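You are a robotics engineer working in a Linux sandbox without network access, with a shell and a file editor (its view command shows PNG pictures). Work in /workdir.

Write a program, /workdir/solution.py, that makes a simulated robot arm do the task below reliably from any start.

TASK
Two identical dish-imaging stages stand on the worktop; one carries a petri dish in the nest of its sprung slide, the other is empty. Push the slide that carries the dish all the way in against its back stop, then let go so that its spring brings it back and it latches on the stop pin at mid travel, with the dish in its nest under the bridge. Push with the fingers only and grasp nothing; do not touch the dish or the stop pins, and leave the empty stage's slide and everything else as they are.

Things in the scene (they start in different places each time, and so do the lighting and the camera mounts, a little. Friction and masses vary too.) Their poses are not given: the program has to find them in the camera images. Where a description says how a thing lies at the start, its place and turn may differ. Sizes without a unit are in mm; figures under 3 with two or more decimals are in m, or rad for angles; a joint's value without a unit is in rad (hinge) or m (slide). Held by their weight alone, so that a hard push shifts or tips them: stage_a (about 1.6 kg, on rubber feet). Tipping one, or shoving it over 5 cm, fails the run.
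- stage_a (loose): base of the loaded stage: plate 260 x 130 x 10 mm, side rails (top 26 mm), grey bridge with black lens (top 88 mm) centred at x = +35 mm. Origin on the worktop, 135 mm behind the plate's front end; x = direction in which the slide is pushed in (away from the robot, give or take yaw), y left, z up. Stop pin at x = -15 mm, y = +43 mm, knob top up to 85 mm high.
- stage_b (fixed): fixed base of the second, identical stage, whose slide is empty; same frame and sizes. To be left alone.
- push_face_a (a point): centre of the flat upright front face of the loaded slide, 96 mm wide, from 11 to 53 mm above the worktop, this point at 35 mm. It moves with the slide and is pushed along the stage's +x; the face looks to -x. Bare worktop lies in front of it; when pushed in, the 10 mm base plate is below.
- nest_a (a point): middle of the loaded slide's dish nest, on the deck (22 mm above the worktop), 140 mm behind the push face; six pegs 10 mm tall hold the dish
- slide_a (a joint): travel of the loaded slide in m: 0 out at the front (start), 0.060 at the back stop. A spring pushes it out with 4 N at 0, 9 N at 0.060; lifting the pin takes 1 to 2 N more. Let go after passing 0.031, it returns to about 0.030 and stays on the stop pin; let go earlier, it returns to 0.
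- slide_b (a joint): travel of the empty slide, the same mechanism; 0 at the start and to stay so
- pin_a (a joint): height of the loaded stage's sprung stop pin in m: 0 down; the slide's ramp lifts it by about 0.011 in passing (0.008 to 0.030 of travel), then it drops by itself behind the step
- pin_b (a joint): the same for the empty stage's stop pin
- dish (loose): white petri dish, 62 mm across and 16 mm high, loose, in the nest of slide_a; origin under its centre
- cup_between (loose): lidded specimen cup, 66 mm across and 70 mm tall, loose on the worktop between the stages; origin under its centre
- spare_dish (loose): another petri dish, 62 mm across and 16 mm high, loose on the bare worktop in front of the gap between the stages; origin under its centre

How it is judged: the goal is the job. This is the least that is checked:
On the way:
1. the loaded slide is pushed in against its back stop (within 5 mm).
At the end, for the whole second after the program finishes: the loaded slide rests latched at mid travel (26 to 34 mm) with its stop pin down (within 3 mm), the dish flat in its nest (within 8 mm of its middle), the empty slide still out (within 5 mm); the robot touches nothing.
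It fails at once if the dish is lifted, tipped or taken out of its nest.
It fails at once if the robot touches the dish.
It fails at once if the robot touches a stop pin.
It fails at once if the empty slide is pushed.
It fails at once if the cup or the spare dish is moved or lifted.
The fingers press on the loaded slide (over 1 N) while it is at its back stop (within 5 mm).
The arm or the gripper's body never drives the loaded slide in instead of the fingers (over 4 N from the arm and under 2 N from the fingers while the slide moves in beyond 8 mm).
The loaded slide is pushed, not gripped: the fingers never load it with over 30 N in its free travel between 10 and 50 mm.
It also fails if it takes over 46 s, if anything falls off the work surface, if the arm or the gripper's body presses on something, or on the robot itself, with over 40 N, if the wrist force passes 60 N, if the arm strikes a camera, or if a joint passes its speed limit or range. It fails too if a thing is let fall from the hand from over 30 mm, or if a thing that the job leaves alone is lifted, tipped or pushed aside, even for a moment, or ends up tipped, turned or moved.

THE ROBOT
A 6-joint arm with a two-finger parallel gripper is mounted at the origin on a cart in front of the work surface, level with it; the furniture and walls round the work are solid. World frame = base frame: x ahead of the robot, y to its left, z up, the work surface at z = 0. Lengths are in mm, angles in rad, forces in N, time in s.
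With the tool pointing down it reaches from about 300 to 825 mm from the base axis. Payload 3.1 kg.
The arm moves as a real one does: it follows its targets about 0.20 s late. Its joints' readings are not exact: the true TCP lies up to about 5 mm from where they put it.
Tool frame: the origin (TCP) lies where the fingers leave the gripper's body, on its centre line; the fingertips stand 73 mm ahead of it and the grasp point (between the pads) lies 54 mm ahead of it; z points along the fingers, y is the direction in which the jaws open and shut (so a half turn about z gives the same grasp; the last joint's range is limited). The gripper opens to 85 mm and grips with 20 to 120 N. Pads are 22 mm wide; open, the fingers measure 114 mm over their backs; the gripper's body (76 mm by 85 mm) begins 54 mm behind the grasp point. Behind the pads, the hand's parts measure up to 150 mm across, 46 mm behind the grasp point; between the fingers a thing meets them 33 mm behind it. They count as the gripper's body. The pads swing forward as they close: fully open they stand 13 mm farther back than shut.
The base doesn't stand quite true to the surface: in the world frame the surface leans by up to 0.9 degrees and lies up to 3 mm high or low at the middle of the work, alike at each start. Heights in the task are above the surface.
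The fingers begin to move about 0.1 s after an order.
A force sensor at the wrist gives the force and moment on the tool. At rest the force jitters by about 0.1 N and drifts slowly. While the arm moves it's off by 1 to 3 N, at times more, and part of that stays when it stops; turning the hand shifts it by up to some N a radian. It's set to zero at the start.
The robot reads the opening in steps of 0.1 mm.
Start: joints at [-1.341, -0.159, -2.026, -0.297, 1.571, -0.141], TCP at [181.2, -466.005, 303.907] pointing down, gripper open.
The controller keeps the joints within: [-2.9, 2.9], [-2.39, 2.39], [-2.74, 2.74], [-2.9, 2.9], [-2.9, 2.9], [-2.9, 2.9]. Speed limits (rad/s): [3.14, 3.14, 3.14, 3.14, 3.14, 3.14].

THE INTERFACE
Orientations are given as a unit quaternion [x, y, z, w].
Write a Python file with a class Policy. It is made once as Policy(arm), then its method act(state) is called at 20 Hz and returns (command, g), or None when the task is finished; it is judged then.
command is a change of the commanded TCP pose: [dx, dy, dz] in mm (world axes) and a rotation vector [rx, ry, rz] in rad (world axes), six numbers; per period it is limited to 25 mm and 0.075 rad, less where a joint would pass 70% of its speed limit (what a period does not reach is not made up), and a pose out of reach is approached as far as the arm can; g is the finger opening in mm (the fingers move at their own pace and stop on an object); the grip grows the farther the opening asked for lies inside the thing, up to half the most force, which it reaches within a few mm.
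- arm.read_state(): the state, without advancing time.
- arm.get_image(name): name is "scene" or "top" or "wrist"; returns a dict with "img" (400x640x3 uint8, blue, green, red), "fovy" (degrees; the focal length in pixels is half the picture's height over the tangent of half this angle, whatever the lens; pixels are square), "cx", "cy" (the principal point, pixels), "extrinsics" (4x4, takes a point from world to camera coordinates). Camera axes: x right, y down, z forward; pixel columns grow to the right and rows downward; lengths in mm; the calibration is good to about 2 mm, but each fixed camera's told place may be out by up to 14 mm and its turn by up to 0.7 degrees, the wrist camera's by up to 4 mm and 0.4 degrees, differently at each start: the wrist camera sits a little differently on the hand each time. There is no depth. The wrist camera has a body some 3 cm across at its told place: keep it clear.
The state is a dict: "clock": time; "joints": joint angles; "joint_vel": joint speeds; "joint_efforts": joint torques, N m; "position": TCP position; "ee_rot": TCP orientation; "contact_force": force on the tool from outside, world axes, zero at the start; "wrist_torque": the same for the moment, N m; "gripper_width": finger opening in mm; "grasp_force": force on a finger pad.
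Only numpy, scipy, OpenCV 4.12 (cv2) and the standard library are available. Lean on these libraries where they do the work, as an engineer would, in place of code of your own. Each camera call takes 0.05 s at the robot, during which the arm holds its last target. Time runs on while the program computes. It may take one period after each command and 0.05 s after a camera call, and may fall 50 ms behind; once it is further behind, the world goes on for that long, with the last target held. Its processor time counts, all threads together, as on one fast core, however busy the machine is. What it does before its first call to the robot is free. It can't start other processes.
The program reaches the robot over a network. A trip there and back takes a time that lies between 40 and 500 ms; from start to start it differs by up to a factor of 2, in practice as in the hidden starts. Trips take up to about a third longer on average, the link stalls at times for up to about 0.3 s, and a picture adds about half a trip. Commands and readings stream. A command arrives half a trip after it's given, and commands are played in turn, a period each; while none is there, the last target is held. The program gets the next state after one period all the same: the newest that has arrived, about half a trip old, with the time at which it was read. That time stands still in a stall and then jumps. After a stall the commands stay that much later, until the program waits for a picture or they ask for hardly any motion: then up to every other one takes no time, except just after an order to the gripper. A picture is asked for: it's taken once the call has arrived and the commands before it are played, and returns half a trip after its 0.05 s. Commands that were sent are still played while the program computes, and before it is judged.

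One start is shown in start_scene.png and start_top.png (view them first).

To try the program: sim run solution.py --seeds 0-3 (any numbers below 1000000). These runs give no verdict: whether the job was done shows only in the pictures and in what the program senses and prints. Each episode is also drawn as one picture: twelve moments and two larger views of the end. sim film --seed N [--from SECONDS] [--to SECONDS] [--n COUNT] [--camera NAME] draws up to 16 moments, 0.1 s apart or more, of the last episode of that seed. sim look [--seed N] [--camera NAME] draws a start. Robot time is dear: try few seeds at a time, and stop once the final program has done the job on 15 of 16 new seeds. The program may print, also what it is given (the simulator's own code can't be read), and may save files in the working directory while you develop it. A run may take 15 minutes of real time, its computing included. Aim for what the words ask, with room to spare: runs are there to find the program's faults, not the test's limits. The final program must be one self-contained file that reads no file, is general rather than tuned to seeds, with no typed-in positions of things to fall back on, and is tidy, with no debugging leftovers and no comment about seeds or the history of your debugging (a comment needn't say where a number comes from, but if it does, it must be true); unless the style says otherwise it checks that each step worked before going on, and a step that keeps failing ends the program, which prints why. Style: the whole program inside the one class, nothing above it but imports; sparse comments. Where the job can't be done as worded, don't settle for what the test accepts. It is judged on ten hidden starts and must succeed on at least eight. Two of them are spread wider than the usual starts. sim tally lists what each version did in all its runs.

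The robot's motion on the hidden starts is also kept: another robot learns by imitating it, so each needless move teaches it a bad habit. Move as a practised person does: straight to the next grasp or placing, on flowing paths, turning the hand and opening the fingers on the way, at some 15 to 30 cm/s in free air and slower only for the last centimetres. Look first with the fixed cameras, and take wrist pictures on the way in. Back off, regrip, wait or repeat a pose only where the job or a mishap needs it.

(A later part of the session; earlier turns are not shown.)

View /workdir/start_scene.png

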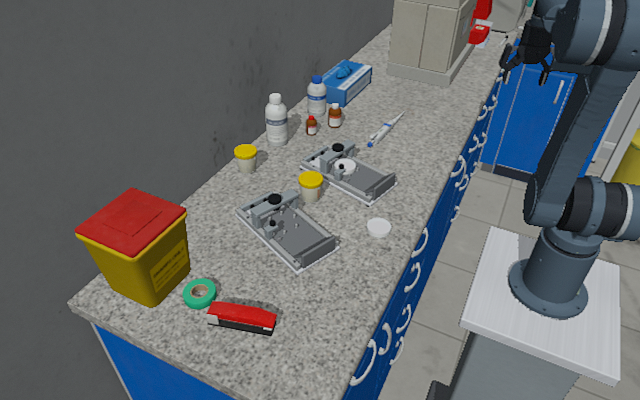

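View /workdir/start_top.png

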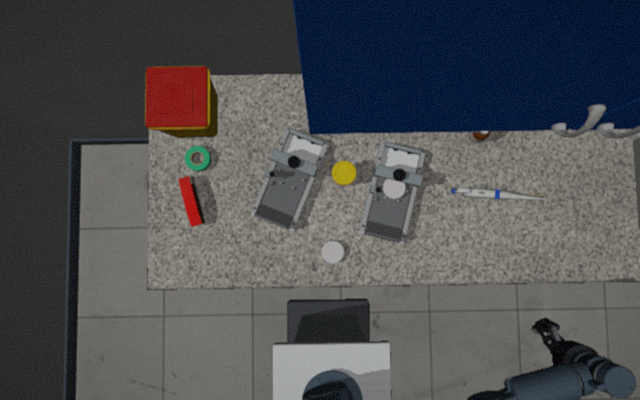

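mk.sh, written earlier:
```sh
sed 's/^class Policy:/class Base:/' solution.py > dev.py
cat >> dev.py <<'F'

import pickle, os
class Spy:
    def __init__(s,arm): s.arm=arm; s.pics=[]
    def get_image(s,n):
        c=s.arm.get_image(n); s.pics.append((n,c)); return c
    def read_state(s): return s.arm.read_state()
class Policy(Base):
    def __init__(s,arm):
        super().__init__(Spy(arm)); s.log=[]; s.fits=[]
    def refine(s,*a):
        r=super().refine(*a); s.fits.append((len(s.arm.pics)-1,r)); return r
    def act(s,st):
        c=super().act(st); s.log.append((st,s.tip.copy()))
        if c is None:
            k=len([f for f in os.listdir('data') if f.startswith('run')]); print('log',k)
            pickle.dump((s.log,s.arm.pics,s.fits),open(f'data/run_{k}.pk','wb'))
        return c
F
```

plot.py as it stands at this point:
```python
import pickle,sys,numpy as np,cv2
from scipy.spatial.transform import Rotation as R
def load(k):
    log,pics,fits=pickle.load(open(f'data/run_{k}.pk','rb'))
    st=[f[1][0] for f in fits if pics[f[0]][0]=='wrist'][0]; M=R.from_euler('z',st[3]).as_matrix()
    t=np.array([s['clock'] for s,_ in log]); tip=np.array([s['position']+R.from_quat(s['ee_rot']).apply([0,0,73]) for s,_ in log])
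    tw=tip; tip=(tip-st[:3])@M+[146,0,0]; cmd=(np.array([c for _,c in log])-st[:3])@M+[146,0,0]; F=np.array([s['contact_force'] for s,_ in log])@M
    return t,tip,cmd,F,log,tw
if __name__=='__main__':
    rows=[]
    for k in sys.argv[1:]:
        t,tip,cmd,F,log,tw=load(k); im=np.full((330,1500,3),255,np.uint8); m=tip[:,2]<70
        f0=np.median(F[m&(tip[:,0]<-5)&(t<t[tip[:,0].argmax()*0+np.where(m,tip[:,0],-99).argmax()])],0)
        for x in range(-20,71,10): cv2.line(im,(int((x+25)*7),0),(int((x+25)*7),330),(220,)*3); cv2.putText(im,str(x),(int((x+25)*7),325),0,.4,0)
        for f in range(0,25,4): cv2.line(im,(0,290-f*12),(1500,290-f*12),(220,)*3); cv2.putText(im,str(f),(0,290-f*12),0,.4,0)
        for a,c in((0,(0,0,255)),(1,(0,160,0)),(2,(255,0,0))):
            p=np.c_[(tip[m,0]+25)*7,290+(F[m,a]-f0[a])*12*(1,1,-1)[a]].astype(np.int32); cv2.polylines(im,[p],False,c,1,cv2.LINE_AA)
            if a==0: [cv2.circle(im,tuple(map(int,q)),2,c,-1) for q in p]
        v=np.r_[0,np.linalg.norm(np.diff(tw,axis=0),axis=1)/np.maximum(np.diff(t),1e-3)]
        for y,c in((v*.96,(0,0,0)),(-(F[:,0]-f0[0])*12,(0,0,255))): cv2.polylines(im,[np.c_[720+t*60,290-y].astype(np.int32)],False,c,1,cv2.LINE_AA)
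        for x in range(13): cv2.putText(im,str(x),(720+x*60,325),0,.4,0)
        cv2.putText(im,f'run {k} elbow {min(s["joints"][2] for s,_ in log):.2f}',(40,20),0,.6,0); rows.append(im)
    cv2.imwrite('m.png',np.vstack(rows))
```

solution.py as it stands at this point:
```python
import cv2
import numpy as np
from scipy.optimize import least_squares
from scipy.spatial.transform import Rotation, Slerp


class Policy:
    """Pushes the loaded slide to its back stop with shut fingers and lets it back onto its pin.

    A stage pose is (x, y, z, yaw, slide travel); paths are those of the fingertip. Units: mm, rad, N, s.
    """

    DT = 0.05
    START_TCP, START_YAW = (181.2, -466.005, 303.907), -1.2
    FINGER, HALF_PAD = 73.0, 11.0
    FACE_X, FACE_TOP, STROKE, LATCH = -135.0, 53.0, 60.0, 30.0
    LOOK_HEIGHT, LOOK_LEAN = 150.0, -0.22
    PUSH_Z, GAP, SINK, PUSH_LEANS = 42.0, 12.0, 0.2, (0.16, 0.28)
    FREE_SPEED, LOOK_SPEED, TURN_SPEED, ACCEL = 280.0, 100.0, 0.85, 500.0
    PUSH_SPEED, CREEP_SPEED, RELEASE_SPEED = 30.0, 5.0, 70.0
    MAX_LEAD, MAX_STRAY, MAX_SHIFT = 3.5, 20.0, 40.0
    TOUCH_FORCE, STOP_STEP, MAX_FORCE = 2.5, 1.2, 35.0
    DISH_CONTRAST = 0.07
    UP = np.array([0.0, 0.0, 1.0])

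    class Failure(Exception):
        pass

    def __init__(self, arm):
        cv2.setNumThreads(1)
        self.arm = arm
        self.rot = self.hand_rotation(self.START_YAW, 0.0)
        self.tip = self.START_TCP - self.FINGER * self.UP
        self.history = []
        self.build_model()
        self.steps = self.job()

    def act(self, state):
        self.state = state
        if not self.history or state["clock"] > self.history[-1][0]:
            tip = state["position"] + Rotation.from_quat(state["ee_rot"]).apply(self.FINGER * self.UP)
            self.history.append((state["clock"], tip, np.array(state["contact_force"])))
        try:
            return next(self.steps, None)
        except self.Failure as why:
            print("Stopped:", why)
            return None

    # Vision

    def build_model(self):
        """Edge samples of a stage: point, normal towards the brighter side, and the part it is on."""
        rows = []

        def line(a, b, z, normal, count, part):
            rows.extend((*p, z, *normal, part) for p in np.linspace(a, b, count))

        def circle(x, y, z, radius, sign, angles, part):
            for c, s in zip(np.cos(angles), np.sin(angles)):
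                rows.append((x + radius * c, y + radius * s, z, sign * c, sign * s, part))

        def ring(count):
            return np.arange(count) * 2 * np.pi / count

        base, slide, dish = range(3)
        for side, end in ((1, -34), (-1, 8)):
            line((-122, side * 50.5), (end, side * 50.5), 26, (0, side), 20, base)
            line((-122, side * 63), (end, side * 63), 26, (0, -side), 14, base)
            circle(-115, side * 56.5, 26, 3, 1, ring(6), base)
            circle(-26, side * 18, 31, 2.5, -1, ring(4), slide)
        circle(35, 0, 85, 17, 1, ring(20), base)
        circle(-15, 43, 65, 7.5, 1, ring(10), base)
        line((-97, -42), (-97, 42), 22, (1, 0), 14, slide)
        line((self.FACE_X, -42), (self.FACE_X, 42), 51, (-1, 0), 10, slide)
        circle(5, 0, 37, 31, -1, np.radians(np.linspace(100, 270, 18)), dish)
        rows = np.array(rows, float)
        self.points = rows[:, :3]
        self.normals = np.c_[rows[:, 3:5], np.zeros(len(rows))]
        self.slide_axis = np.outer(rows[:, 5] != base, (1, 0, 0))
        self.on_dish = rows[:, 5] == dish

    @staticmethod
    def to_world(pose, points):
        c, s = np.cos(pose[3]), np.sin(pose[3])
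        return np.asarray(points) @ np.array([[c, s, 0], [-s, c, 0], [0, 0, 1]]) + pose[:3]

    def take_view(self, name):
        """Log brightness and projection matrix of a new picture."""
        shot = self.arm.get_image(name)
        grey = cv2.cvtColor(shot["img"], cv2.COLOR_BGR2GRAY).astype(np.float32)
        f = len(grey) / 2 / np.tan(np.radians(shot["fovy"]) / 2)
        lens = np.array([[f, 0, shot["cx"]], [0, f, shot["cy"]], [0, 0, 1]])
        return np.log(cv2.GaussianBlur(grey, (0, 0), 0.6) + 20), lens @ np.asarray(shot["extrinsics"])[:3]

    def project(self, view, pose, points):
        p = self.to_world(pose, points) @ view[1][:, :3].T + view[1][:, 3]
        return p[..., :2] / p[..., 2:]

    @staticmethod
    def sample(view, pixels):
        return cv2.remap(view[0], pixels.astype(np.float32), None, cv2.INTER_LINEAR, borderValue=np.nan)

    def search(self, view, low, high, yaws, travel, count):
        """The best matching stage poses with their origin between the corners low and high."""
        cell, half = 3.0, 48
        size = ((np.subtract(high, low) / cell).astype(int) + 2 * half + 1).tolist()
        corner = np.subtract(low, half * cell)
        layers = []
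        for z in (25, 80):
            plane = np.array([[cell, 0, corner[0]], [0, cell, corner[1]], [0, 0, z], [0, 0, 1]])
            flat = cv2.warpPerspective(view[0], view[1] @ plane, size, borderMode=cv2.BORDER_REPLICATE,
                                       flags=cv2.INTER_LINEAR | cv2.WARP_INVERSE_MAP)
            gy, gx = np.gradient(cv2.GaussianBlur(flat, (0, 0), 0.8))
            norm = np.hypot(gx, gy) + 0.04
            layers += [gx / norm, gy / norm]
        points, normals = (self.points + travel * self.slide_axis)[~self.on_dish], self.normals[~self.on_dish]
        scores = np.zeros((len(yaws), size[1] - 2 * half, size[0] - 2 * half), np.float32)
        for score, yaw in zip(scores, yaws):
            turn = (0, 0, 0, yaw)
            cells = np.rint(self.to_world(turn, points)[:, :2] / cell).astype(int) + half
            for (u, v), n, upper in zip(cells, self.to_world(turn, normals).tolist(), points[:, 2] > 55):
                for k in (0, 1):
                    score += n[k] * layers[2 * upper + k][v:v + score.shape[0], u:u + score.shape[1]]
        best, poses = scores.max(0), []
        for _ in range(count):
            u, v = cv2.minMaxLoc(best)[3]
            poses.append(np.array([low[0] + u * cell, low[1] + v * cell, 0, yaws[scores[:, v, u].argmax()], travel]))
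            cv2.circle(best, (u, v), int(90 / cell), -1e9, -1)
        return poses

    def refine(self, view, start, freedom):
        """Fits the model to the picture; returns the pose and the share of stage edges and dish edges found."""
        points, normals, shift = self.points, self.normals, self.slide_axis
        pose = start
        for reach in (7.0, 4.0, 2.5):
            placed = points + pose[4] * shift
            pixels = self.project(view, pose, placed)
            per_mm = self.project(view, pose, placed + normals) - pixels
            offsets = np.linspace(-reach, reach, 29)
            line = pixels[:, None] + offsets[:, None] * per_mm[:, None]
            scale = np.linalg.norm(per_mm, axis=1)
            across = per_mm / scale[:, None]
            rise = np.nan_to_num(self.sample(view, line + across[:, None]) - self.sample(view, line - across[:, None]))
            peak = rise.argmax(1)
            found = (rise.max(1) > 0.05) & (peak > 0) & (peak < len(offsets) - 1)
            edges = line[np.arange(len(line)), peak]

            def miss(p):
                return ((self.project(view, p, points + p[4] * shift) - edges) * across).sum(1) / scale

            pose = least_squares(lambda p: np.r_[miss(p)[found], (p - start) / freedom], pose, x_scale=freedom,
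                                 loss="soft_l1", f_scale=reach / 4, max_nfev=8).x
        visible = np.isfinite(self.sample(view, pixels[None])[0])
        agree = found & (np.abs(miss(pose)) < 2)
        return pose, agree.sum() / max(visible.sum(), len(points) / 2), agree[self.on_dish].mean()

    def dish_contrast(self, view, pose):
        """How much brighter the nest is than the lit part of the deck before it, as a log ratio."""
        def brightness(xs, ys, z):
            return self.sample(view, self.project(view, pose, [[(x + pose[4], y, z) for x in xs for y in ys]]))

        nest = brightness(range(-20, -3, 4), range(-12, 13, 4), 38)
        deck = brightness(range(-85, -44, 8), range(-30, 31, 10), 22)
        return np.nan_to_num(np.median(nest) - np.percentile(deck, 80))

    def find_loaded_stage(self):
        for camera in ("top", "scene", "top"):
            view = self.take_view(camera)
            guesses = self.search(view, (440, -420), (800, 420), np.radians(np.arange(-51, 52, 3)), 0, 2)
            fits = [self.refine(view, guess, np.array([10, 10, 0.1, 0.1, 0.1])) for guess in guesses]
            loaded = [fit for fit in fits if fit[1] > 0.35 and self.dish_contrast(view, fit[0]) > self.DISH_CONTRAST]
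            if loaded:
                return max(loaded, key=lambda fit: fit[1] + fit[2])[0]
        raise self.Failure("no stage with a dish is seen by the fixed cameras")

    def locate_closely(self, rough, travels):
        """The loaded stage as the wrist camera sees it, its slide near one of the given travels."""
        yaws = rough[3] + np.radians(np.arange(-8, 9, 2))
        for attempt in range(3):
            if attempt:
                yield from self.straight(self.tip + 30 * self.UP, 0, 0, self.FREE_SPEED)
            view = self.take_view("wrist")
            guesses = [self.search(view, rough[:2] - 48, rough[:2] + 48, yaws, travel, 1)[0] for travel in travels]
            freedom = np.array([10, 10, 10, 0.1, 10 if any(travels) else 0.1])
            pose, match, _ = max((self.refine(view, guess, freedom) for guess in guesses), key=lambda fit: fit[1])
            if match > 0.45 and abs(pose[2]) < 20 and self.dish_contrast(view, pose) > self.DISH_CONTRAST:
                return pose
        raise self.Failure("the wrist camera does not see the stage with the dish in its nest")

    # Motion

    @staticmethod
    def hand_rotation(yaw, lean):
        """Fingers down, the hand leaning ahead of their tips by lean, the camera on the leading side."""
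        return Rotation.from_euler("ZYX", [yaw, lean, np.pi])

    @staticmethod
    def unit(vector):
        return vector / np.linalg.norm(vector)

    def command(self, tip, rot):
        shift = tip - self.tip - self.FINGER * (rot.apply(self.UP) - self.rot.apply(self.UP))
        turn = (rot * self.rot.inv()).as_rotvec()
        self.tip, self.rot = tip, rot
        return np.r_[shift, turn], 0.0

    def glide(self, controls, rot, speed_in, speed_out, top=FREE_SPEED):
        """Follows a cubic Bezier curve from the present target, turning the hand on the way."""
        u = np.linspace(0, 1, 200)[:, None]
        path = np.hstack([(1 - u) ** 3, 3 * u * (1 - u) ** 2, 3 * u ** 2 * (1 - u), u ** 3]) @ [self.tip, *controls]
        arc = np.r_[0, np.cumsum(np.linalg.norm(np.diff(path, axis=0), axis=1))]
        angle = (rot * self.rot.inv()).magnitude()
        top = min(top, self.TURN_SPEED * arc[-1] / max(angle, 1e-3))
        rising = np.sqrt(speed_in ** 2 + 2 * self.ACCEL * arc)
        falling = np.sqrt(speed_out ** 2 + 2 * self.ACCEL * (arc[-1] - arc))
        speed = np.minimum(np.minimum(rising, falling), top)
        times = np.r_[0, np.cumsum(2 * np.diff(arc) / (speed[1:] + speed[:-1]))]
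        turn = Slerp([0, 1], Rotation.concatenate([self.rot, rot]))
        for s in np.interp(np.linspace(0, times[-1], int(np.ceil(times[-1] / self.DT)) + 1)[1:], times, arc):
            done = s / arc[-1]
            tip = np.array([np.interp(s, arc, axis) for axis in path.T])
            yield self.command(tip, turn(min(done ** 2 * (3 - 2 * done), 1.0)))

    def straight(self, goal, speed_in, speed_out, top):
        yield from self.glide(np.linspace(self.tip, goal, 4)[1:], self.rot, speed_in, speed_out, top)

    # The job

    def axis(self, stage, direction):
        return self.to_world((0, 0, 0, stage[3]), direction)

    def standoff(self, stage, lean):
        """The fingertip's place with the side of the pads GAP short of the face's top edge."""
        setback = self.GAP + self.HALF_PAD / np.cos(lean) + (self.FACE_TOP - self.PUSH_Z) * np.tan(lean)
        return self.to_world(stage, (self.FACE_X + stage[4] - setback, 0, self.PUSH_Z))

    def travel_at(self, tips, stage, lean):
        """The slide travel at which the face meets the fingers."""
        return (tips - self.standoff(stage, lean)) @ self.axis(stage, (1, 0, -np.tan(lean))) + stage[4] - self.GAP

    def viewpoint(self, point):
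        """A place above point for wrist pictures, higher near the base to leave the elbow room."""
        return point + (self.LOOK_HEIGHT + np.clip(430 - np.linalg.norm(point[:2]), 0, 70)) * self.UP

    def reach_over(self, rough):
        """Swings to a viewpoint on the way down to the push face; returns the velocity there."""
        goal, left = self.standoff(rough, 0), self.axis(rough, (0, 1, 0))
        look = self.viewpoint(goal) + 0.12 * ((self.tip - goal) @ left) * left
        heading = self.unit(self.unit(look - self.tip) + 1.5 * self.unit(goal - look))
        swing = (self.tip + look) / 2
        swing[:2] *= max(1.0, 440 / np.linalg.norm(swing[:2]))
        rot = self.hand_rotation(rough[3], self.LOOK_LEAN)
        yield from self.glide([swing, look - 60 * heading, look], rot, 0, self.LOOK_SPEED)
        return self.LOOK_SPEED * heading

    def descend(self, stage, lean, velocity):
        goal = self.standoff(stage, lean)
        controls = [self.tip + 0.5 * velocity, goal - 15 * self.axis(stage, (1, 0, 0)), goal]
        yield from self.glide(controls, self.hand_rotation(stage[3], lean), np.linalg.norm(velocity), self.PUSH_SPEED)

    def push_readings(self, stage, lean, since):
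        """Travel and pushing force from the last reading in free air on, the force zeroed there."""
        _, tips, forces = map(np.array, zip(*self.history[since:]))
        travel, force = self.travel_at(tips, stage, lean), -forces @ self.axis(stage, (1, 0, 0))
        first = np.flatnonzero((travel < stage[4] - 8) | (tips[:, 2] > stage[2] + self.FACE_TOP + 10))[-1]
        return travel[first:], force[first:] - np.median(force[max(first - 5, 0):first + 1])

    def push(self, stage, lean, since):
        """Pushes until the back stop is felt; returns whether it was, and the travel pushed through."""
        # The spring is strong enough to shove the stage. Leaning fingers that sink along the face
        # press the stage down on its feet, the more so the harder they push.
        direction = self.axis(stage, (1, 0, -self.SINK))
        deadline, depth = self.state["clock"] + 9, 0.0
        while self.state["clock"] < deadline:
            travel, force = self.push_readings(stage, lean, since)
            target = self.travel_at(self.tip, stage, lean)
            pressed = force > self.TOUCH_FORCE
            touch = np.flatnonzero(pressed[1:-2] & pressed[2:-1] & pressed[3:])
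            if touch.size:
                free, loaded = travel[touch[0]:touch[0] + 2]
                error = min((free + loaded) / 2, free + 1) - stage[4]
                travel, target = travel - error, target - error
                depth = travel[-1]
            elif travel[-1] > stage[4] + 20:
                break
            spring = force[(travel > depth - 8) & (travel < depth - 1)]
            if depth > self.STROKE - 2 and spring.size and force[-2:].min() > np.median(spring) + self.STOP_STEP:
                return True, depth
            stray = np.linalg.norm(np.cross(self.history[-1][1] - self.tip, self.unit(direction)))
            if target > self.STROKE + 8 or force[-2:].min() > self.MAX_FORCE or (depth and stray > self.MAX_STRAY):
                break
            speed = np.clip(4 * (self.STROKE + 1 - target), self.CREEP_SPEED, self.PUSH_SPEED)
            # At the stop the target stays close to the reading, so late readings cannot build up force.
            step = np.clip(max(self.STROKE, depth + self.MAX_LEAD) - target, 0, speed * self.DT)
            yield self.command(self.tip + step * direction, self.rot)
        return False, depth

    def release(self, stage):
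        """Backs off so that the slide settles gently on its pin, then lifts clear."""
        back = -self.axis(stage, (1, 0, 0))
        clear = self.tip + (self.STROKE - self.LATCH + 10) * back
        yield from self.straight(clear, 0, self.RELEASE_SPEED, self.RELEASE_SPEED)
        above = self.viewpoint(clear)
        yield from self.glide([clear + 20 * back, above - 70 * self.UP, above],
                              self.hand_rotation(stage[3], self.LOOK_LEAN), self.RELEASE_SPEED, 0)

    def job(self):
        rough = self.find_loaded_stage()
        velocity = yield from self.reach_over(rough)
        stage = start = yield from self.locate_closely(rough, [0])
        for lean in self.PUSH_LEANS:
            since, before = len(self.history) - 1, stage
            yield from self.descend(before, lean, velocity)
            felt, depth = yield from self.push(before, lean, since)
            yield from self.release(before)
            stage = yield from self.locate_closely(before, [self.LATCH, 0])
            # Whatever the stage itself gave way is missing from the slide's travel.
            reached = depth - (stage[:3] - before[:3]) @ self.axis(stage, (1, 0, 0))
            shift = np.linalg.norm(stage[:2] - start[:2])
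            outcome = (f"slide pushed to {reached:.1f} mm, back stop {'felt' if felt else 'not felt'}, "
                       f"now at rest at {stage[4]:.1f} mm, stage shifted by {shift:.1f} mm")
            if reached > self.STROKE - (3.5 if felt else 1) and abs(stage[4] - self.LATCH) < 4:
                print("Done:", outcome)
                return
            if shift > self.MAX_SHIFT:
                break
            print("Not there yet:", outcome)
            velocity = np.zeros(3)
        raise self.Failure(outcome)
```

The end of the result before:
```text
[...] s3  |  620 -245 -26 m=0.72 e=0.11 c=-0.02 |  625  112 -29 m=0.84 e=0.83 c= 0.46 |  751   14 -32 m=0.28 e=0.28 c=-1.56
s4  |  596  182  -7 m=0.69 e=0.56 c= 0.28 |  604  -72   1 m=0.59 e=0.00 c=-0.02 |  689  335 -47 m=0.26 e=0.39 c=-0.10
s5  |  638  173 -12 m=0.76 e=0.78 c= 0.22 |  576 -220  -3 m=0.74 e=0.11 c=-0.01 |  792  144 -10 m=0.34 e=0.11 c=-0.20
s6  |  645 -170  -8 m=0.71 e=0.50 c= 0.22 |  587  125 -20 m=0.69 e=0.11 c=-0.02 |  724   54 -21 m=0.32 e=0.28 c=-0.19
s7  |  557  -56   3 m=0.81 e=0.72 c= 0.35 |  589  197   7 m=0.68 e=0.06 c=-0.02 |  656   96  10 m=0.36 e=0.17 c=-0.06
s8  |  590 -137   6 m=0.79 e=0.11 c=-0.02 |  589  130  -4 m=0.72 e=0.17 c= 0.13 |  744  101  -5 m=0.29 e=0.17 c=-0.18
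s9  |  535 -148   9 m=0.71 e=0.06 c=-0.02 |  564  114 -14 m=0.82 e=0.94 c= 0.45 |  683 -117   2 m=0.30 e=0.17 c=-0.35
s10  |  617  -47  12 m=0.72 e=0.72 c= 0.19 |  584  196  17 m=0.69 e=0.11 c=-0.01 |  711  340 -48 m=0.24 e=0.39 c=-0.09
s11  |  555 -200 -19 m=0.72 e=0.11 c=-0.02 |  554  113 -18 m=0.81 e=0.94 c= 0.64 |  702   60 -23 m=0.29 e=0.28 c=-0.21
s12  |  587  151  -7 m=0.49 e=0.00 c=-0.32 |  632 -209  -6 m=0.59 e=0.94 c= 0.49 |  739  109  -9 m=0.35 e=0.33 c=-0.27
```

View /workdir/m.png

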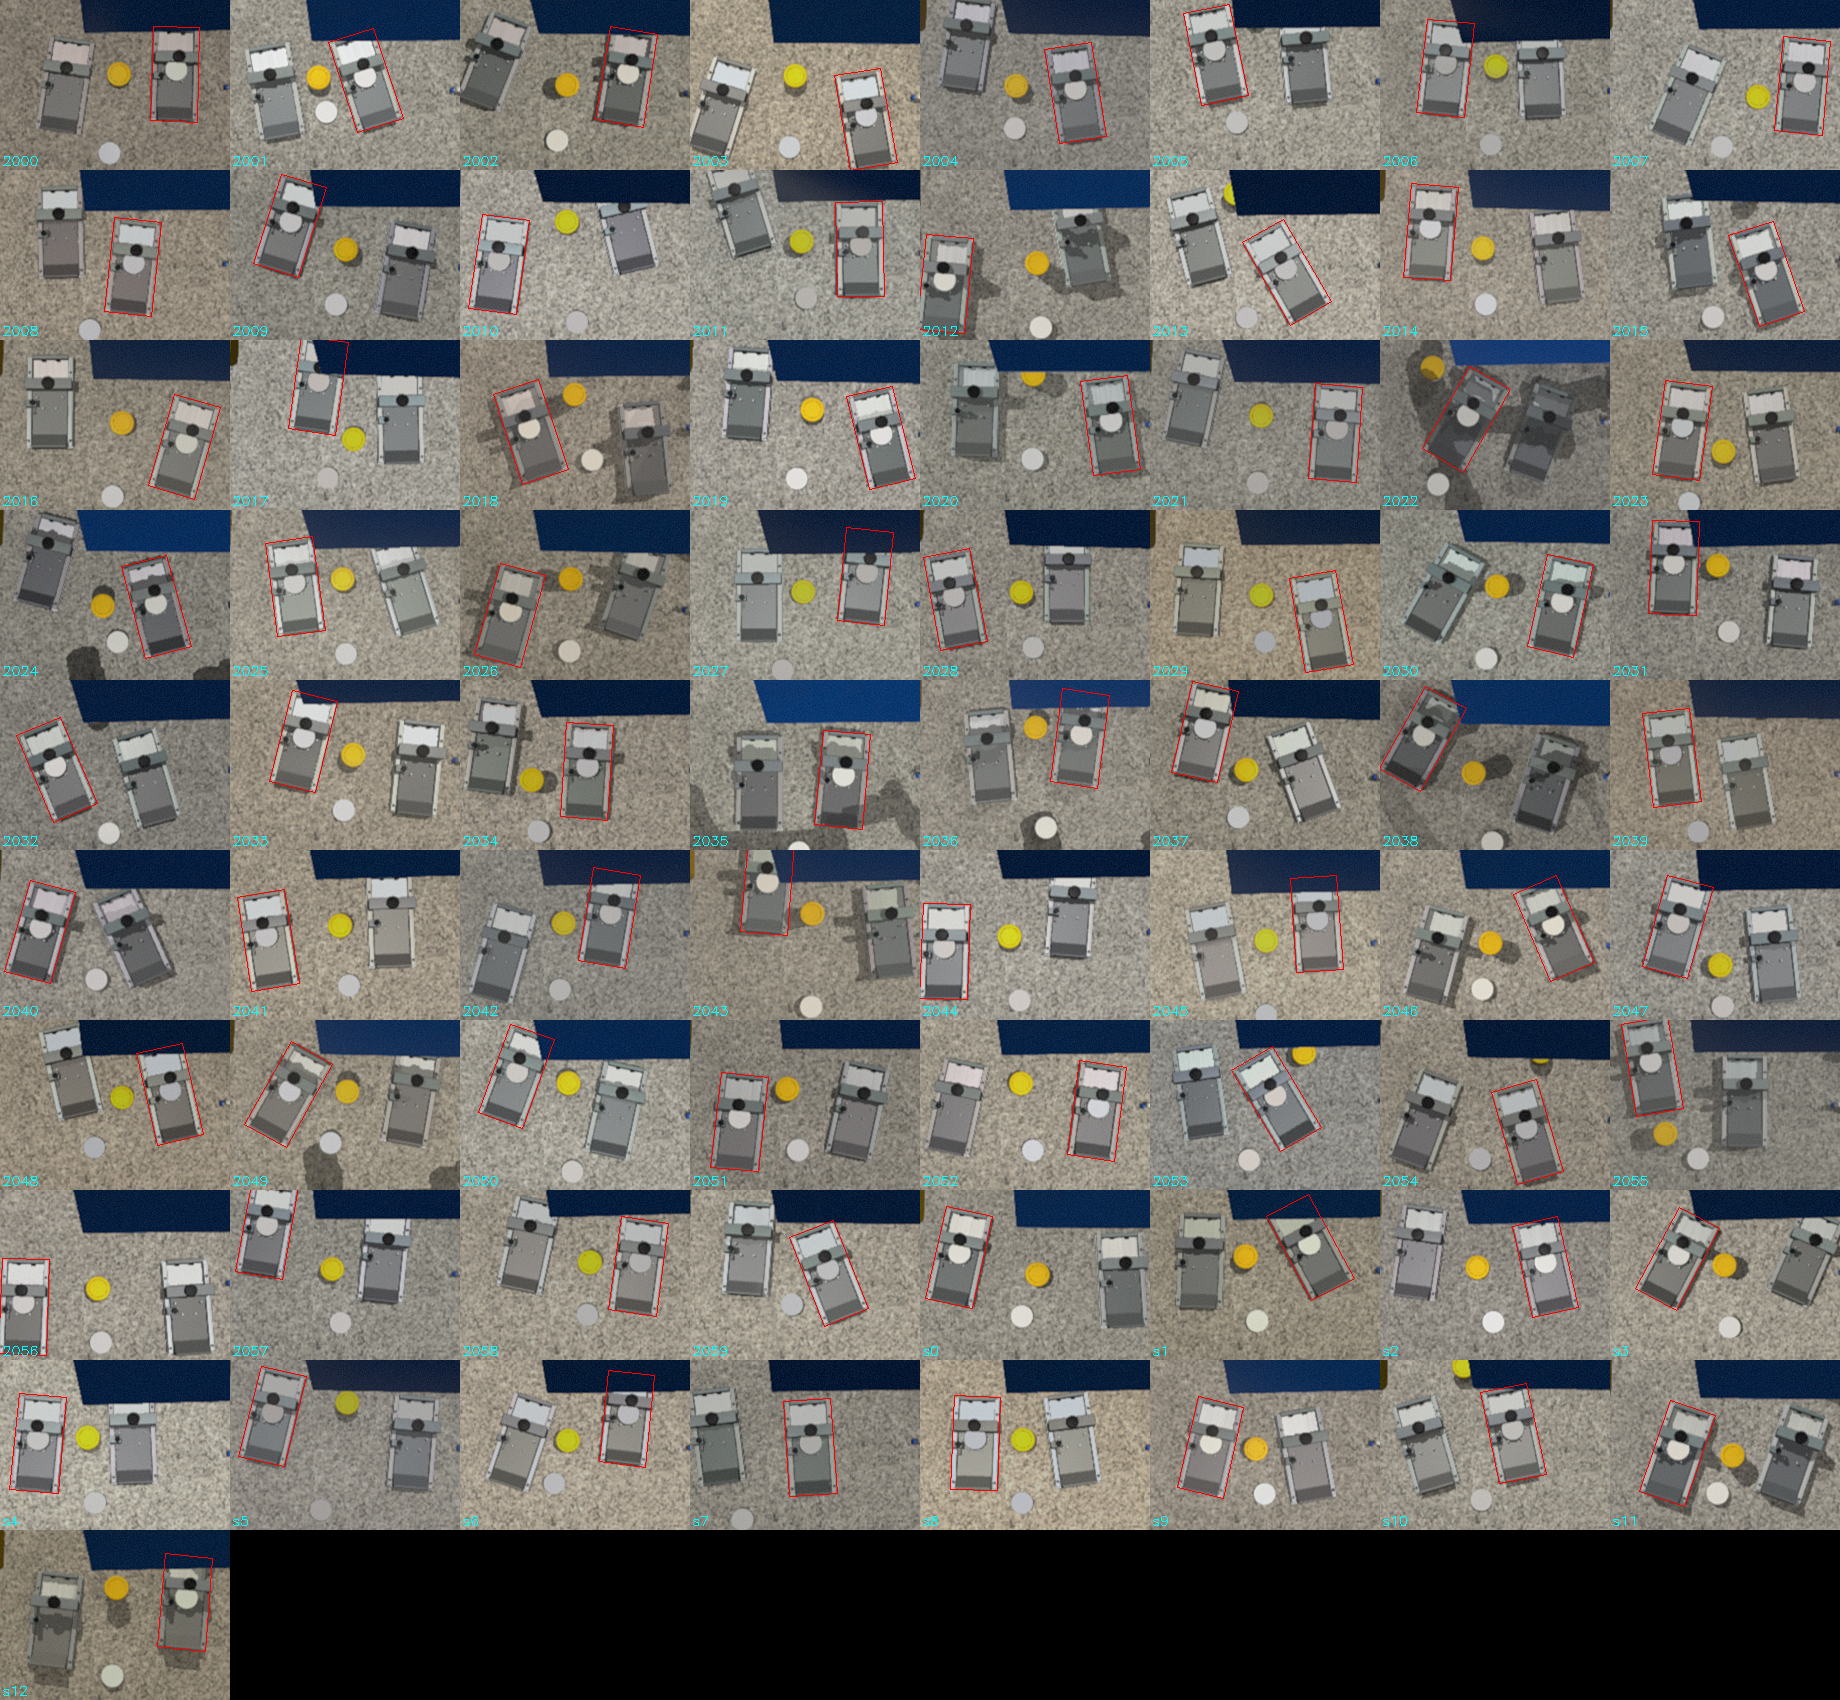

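```bash
cd /workdir; python3 - <<'E'
s=open('solution.py').read()
s=s.replace("DISH_CONTRAST = 0.07","DISH_CONTRAST = 0.05")
s=s.replace('''            pose, match, _ = max((self.refine(view, guess, freedom) for guess in guesses), key=lambda fit: fit[1])
            if match > 0.45 and abs(pose[2]) < 20 and self.dish_contrast(view, pose) > self.DISH_CONTRAST:
''','''            pose, match, rim = max((self.refine(view, guess, freedom) for guess in guesses), key=lambda fit: fit[1])
            has_dish = rim > 0.6 or self.dish_contrast(view, pose) > self.DISH_CONTRAST
            if match > 0.45 and abs(pose[2]) < 20 and has_dish:
''')
open('solution.py','w').write(s)
E
sh mk.sh; sim run dev.py --seeds 1002,2022,2003,2043,2006 | grep -v -e drawn -e printed; cat > t3.py <<'E'
import pickle,numpy as np,cv2,glob
from solution import Policy
class A:
    def get_image(s,n): return s.c
a=A(); p=Policy(a); ims=[]
for k in range(7,len(glob.glob('data/run*'))):
    log,pics,fits=pickle.load(open(f'data/run_{k}.pk','rb')); st=[f[1][0] for f in fits if pics[f[0]][0]=='wrist'][0]; o=''
    w=[c for n,c in pics if n=='wrist']
    for c,tr in((w[0],[0]),(w[-1],[30,0])):
        a.c=c; v=p.take_view('wrist')
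        for t in tr:
            g=p.search(v,st[:2]-48,st[:2]+48,st[3]+np.radians(np.arange(-8,9,2)),t,1)[0]; r,m,e=p.refine(v,g,np.array([10,10,10,.1,10 if len(tr)>1 else .1]))
            o+=f' | d={np.hypot(*(r-st)[:2]):4.1f} z={r[2]:5.1f} t={r[4]:4.1f} m={m:.2f} e={e:.2f} c={p.dish_contrast(v,r):.2f}'
    print(k,len(w),o)
    if k>=30: ims.append(np.vstack([w[0]['img'][:300,130:470],w[-1]['img'][:300,130:470]]))
cv2.imwrite('m.png',np.hstack(ims))
E
python3 t3.py
```

View /workdir/m.png

```text
seed 1002: ran (9.09 s, 0.11 s of it while the program computed)
  peaks (forces smoothed over 0.04 s; joint_speed as a share of its limit): {'wrist_N': 23.73, 'joint_speed': 0.2}
    Done: slide pushed to 60.5 mm, back stop felt, now at rest at 30.1 mm, stage shifted by 2.4 mm
    log 31
seed 2022: ran (10.82 s, 0.11 s of it while the program computed)
  peaks (forces smoothed over 0.04 s; joint_speed as a share of its limit): {'wrist_N': 35.96, 'joint_speed': 0.3}
    Done: slide pushed to 59.4 mm, back stop felt, now at rest at 29.9 mm, stage shifted by 4.9 mm
    log 33
seed 2003: ran (11.08 s, 0.1 s of it while the program computed)
  peaks (forces smoothed over 0.04 s; joint_speed as a share of its limit): {'wrist_N': 32.19, 'joint_speed': 0.3}
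    Done: slide pushed to 64.4 mm, back stop felt, now at rest at 30.4 mm, stage shifted by 1.5 mm
    log 32
seed 2043: ran (10.07 s, 0.1 s of it while the program computed)
  peaks (forces smoothed over 0.04 s; joint_speed as a share of its limit): {'wrist_N': 31.43, 'joint_speed': 0.23}
    Done: slide pushed to 61.7 mm, back stop felt, now at rest at 30.1 mm, stage shifted by 1.1 mm
    log 30
seed 2006: ran (10.03 s, 0.09 s of it while the program computed)
  peaks (forces smoothed over 0.04 s; joint_speed as a share of its limit): {'wrist_N': 40.37, 'joint_speed': 0.22}
    Done: slide pushed to 60.6 mm, back stop felt, now at rest at 30.3 mm, stage shifted by 0.9 mm
    log 34
5 run
7 2  | d= 0.2 z= -6.6 t= 0.0 m=0.94 e=1.00 c=0.33 | d= 1.2 z= -6.2 t=30.0 m=0.96 e=0.94 c=0.32 | d=28.0 z= -6.9 t= 2.7 m=0.78 e=0.94 c=0.32
8 2  | d= 0.2 z= -4.1 t= 0.0 m=0.94 e=1.00 c=0.24 | d= 2.2 z= -4.8 t=30.0 m=0.96 e=0.94 c=0.22 | d=29.5 z= -5.2 t= 2.5 m=0.78 e=0.94 c=0.22
9 2  | d= 0.3 z= -8.7 t= 0.0 m=0.93 e=1.00 c=0.28 | d= 1.7 z= -9.9 t=30.1 m=0.93 e=0.94 c=0.25 | d=31.3 z=-10.4 t= 0.4 m=0.78 e=0.94 c=0.25
10 2  | d= 0.3 z= -5.8 t=-0.0 m=0.93 e=0.94 c=0.26 | d= 2.7 z= -5.1 t=29.9 m=0.96 e=0.94 c=0.25 | d=29.7 z= -6.0 t= 2.0 m=0.78 e=0.94 c=0.25
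11 2  | d= 0.2 z= -7.4 t= 0.0 m=0.88 e=1.00 c=0.19 | d= 2.6 z= -4.1 t=30.2 m=0.94 e=0.94 c=0.19 | d=23.8 z= -6.3 t=-2.7 m=0.51 e=0.28 c=0.19
12 2  | d= 0.3 z= -5.7 t= 0.0 m=0.96 e=1.00 c=0.16 | d= 1.5 z= -5.7 t=29.9 m=0.96 e=0.94 c=0.13 | d=25.3 z= -6.3 t= 4.8 m=0.80 e=0.94 c=0.13
13 4  | d= 0.3 z= -5.8 t=-0.0 m=0.93 e=0.94 c=0.26 | d=34.8 z= -4.7 t=29.5 m=0.96 e=0.61 c=0.00 | d= 7.8 z= -5.4 t=-2.7 m=0.48 e=0.28 c=-0.24
14 4  | d= 0.2 z= -4.1 t= 0.0 m=0.94 e=1.00 c=0.24 | d=25.6 z= -5.0 t=29.7 m=0.98 e=0.94 c=0.21 | d=55.5 z= -5.7 t=-0.1 m=0.81 e=0.94 c=0.21
15 2  | d= 0.1 z= -7.6 t= 0.0 m=0.97 e=1.00 c=0.24 | d= 0.9 z= -6.6 t=30.3 m=0.96 e=0.94 c=0.25 | d=32.8 z= -6.4 t=-3.3 m=0.77 e=0.94 c=0.25
16 2  | d= 0.1 z=-10.3 t= 0.0 m=0.87 e=1.00 c=0.39 | d= 0.9 z= -9.4 t=30.2 m=0.89 e=0.94 c=0.38 | d=33.6 z=-10.1 t=-3.4 m=0.69 e=0.94 c=0.38
17 2  | d= 0.2 z= -6.4 t= 0.0 m=0.97 e=1.00 c=0.34 | d=18.1 z= -6.6 t=30.4 m=0.98 e=1.00 c=0.33 | d=51.1 z= -6.9 t=-2.8 m=0.76 e=1.00 c=0.33
18 2  | d= 0.4 z= -7.2 t=-0.0 m=0.81 e=0.83 c=0.35 | d= 2.9 z= -5.5 t=30.0 m=0.97 e=0.94 c=0.34 | d=33.5 z= -5.5 t=-3.2 m=0.79 e=0.94 c=0.34
19 2  | d= 0.1 z= -7.4 t= 0.0 m=0.95 e=1.00 c=0.24 | d= 1.0 z= -6.3 t=30.5 m=0.97 e=0.94 c=0.25 | d=32.7 z= -6.3 t=-3.2 m=0.79 e=0.94 c=0.25
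20 2  | d= 0.2 z= -6.8 t= 0.0 m=0.97 e=1.00 c=0.34 | d= 1.8 z= -6.2 t=30.1 m=0.97 e=0.94 c=0.34 | d=35.1 z= -6.6 t=-4.1 m=0.78 e=0.94 c=0.34
21 2  | d= 0.4 z= -8.4 t= 0.0 m=0.92 e=1.00 c=0.28 | d= 1.3 z=-10.0 t=30.2 m=0.95 e=0.94 c=0.24 | d=32.1 z= -9.3 t=-0.6 m=0.79 e=0.94 c=0.24
22 2  | d= 0.2 z= -6.8 t= 0.0 m=0.97 e=1.00 c=0.34 | d= 1.5 z= -6.3 t=30.2 m=0.97 e=0.94 c=0.33 | d=34.9 z= -6.6 t=-3.7 m=0.77 e=0.94 c=0.33
23 2  | d= 0.4 z= -8.4 t= 0.0 m=0.92 e=1.00 c=0.28 | d= 1.2 z= -9.8 t=30.3 m=0.95 e=0.94 c=0.24 | d=32.0 z= -9.5 t=-0.6 m=0.77 e=0.94 c=0.24
24 2  | d= 0.3 z= -7.8 t= 0.0 m=0.94 e=0.94 c=0.24 | d= 2.8 z= -7.5 t=30.1 m=0.97 e=0.94 c=0.23 | d=34.2 z= -8.0 t=-3.5 m=0.78 e=0.94 c=0.23
25 2  | d= 0.3 z= -8.1 t= 0.0 m=0.91 e=1.00 c=0.42 | d= 0.8 z= -8.0 t=30.4 m=0.95 e=0.94 c=0.41 | d=33.6 z= -8.4 t=-2.9 m=0.74 e=0.94 c=0.41
26 2  | d= 0.3 z= -8.7 t= 0.0 m=0.94 e=1.00 c=0.17 | d= 0.9 z= -8.7 t=30.4 m=0.96 e=0.94 c=0.14 | d=34.0 z= -8.8 t=-2.9 m=0.76 e=0.94 c=0.14
27 2  | d= 0.2 z=-11.7 t= 0.0 m=0.94 e=1.00 c=0.41 | d= 2.5 z= -9.7 t=30.2 m=0.91 e=0.83 c=0.61 | d=32.4 z=-10.4 t=-2.8 m=0.74 e=0.83 c=0.60
28 2  | d= 0.2 z= -7.6 t= 0.0 m=0.90 e=1.00 c=0.33 | d= 0.8 z= -8.4 t=30.1 m=0.85 e=0.67 c=0.63 | d=34.6 z= -9.3 t=-4.2 m=0.66 e=0.72 c=0.63
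29 2  | d= 0.8 z= -7.4 t= 0.0 m=0.89 e=0.72 c=0.42 | d= 2.2 z= -6.3 t=29.5 m=0.84 e=0.94 c=0.42 | d=34.2 z=-11.7 t=-5.3 m=0.69 e=1.00 c=0.42
30 2  | d= 0.0 z= -6.2 t= 0.0 m=0.82 e=0.67 c=0.39 | d= 1.1 z= -5.0 t=30.1 m=0.93 e=0.94 c=0.40 | d=33.1 z= -5.5 t=-3.2 m=0.74 e=0.94 c=0.40
31 2  | d= 0.0 z= -2.7 t= 0.0 m=0.74 e=0.94 c=0.37 | d= 2.4 z= -1.7 t=30.1 m=0.84 e=0.94 c=0.37 | d= 2.6 z= -1.6 t=-8.6 m=0.75 e=0.00 c=-0.29
32 2  | d= 0.0 z= -9.6 t= 0.0 m=0.95 e=1.00 c=0.26 | d= 1.5 z= -8.6 t=30.4 m=0.99 e=0.94 c=0.29 | d=33.5 z= -8.2 t=-3.4 m=0.76 e=0.94 c=0.29
33 2  | d= 0.1 z=-11.1 t=-0.0 m=0.68 e=0.61 c=0.71 | d= 4.9 z= -7.3 t=29.9 m=0.81 e=0.72 c=0.68 | d= 4.9 z= -6.6 t=-8.3 m=0.65 e=0.00 c=-0.20
34 2  | d= 0.0 z= -6.1 t= 0.0 m=0.93 e=1.00 c=0.26 | d= 0.9 z= -6.1 t=30.3 m=0.96 e=0.94 c=0.23 | d=33.3 z= -6.0 t=-3.0 m=0.74 e=0.94 c=0.23
```

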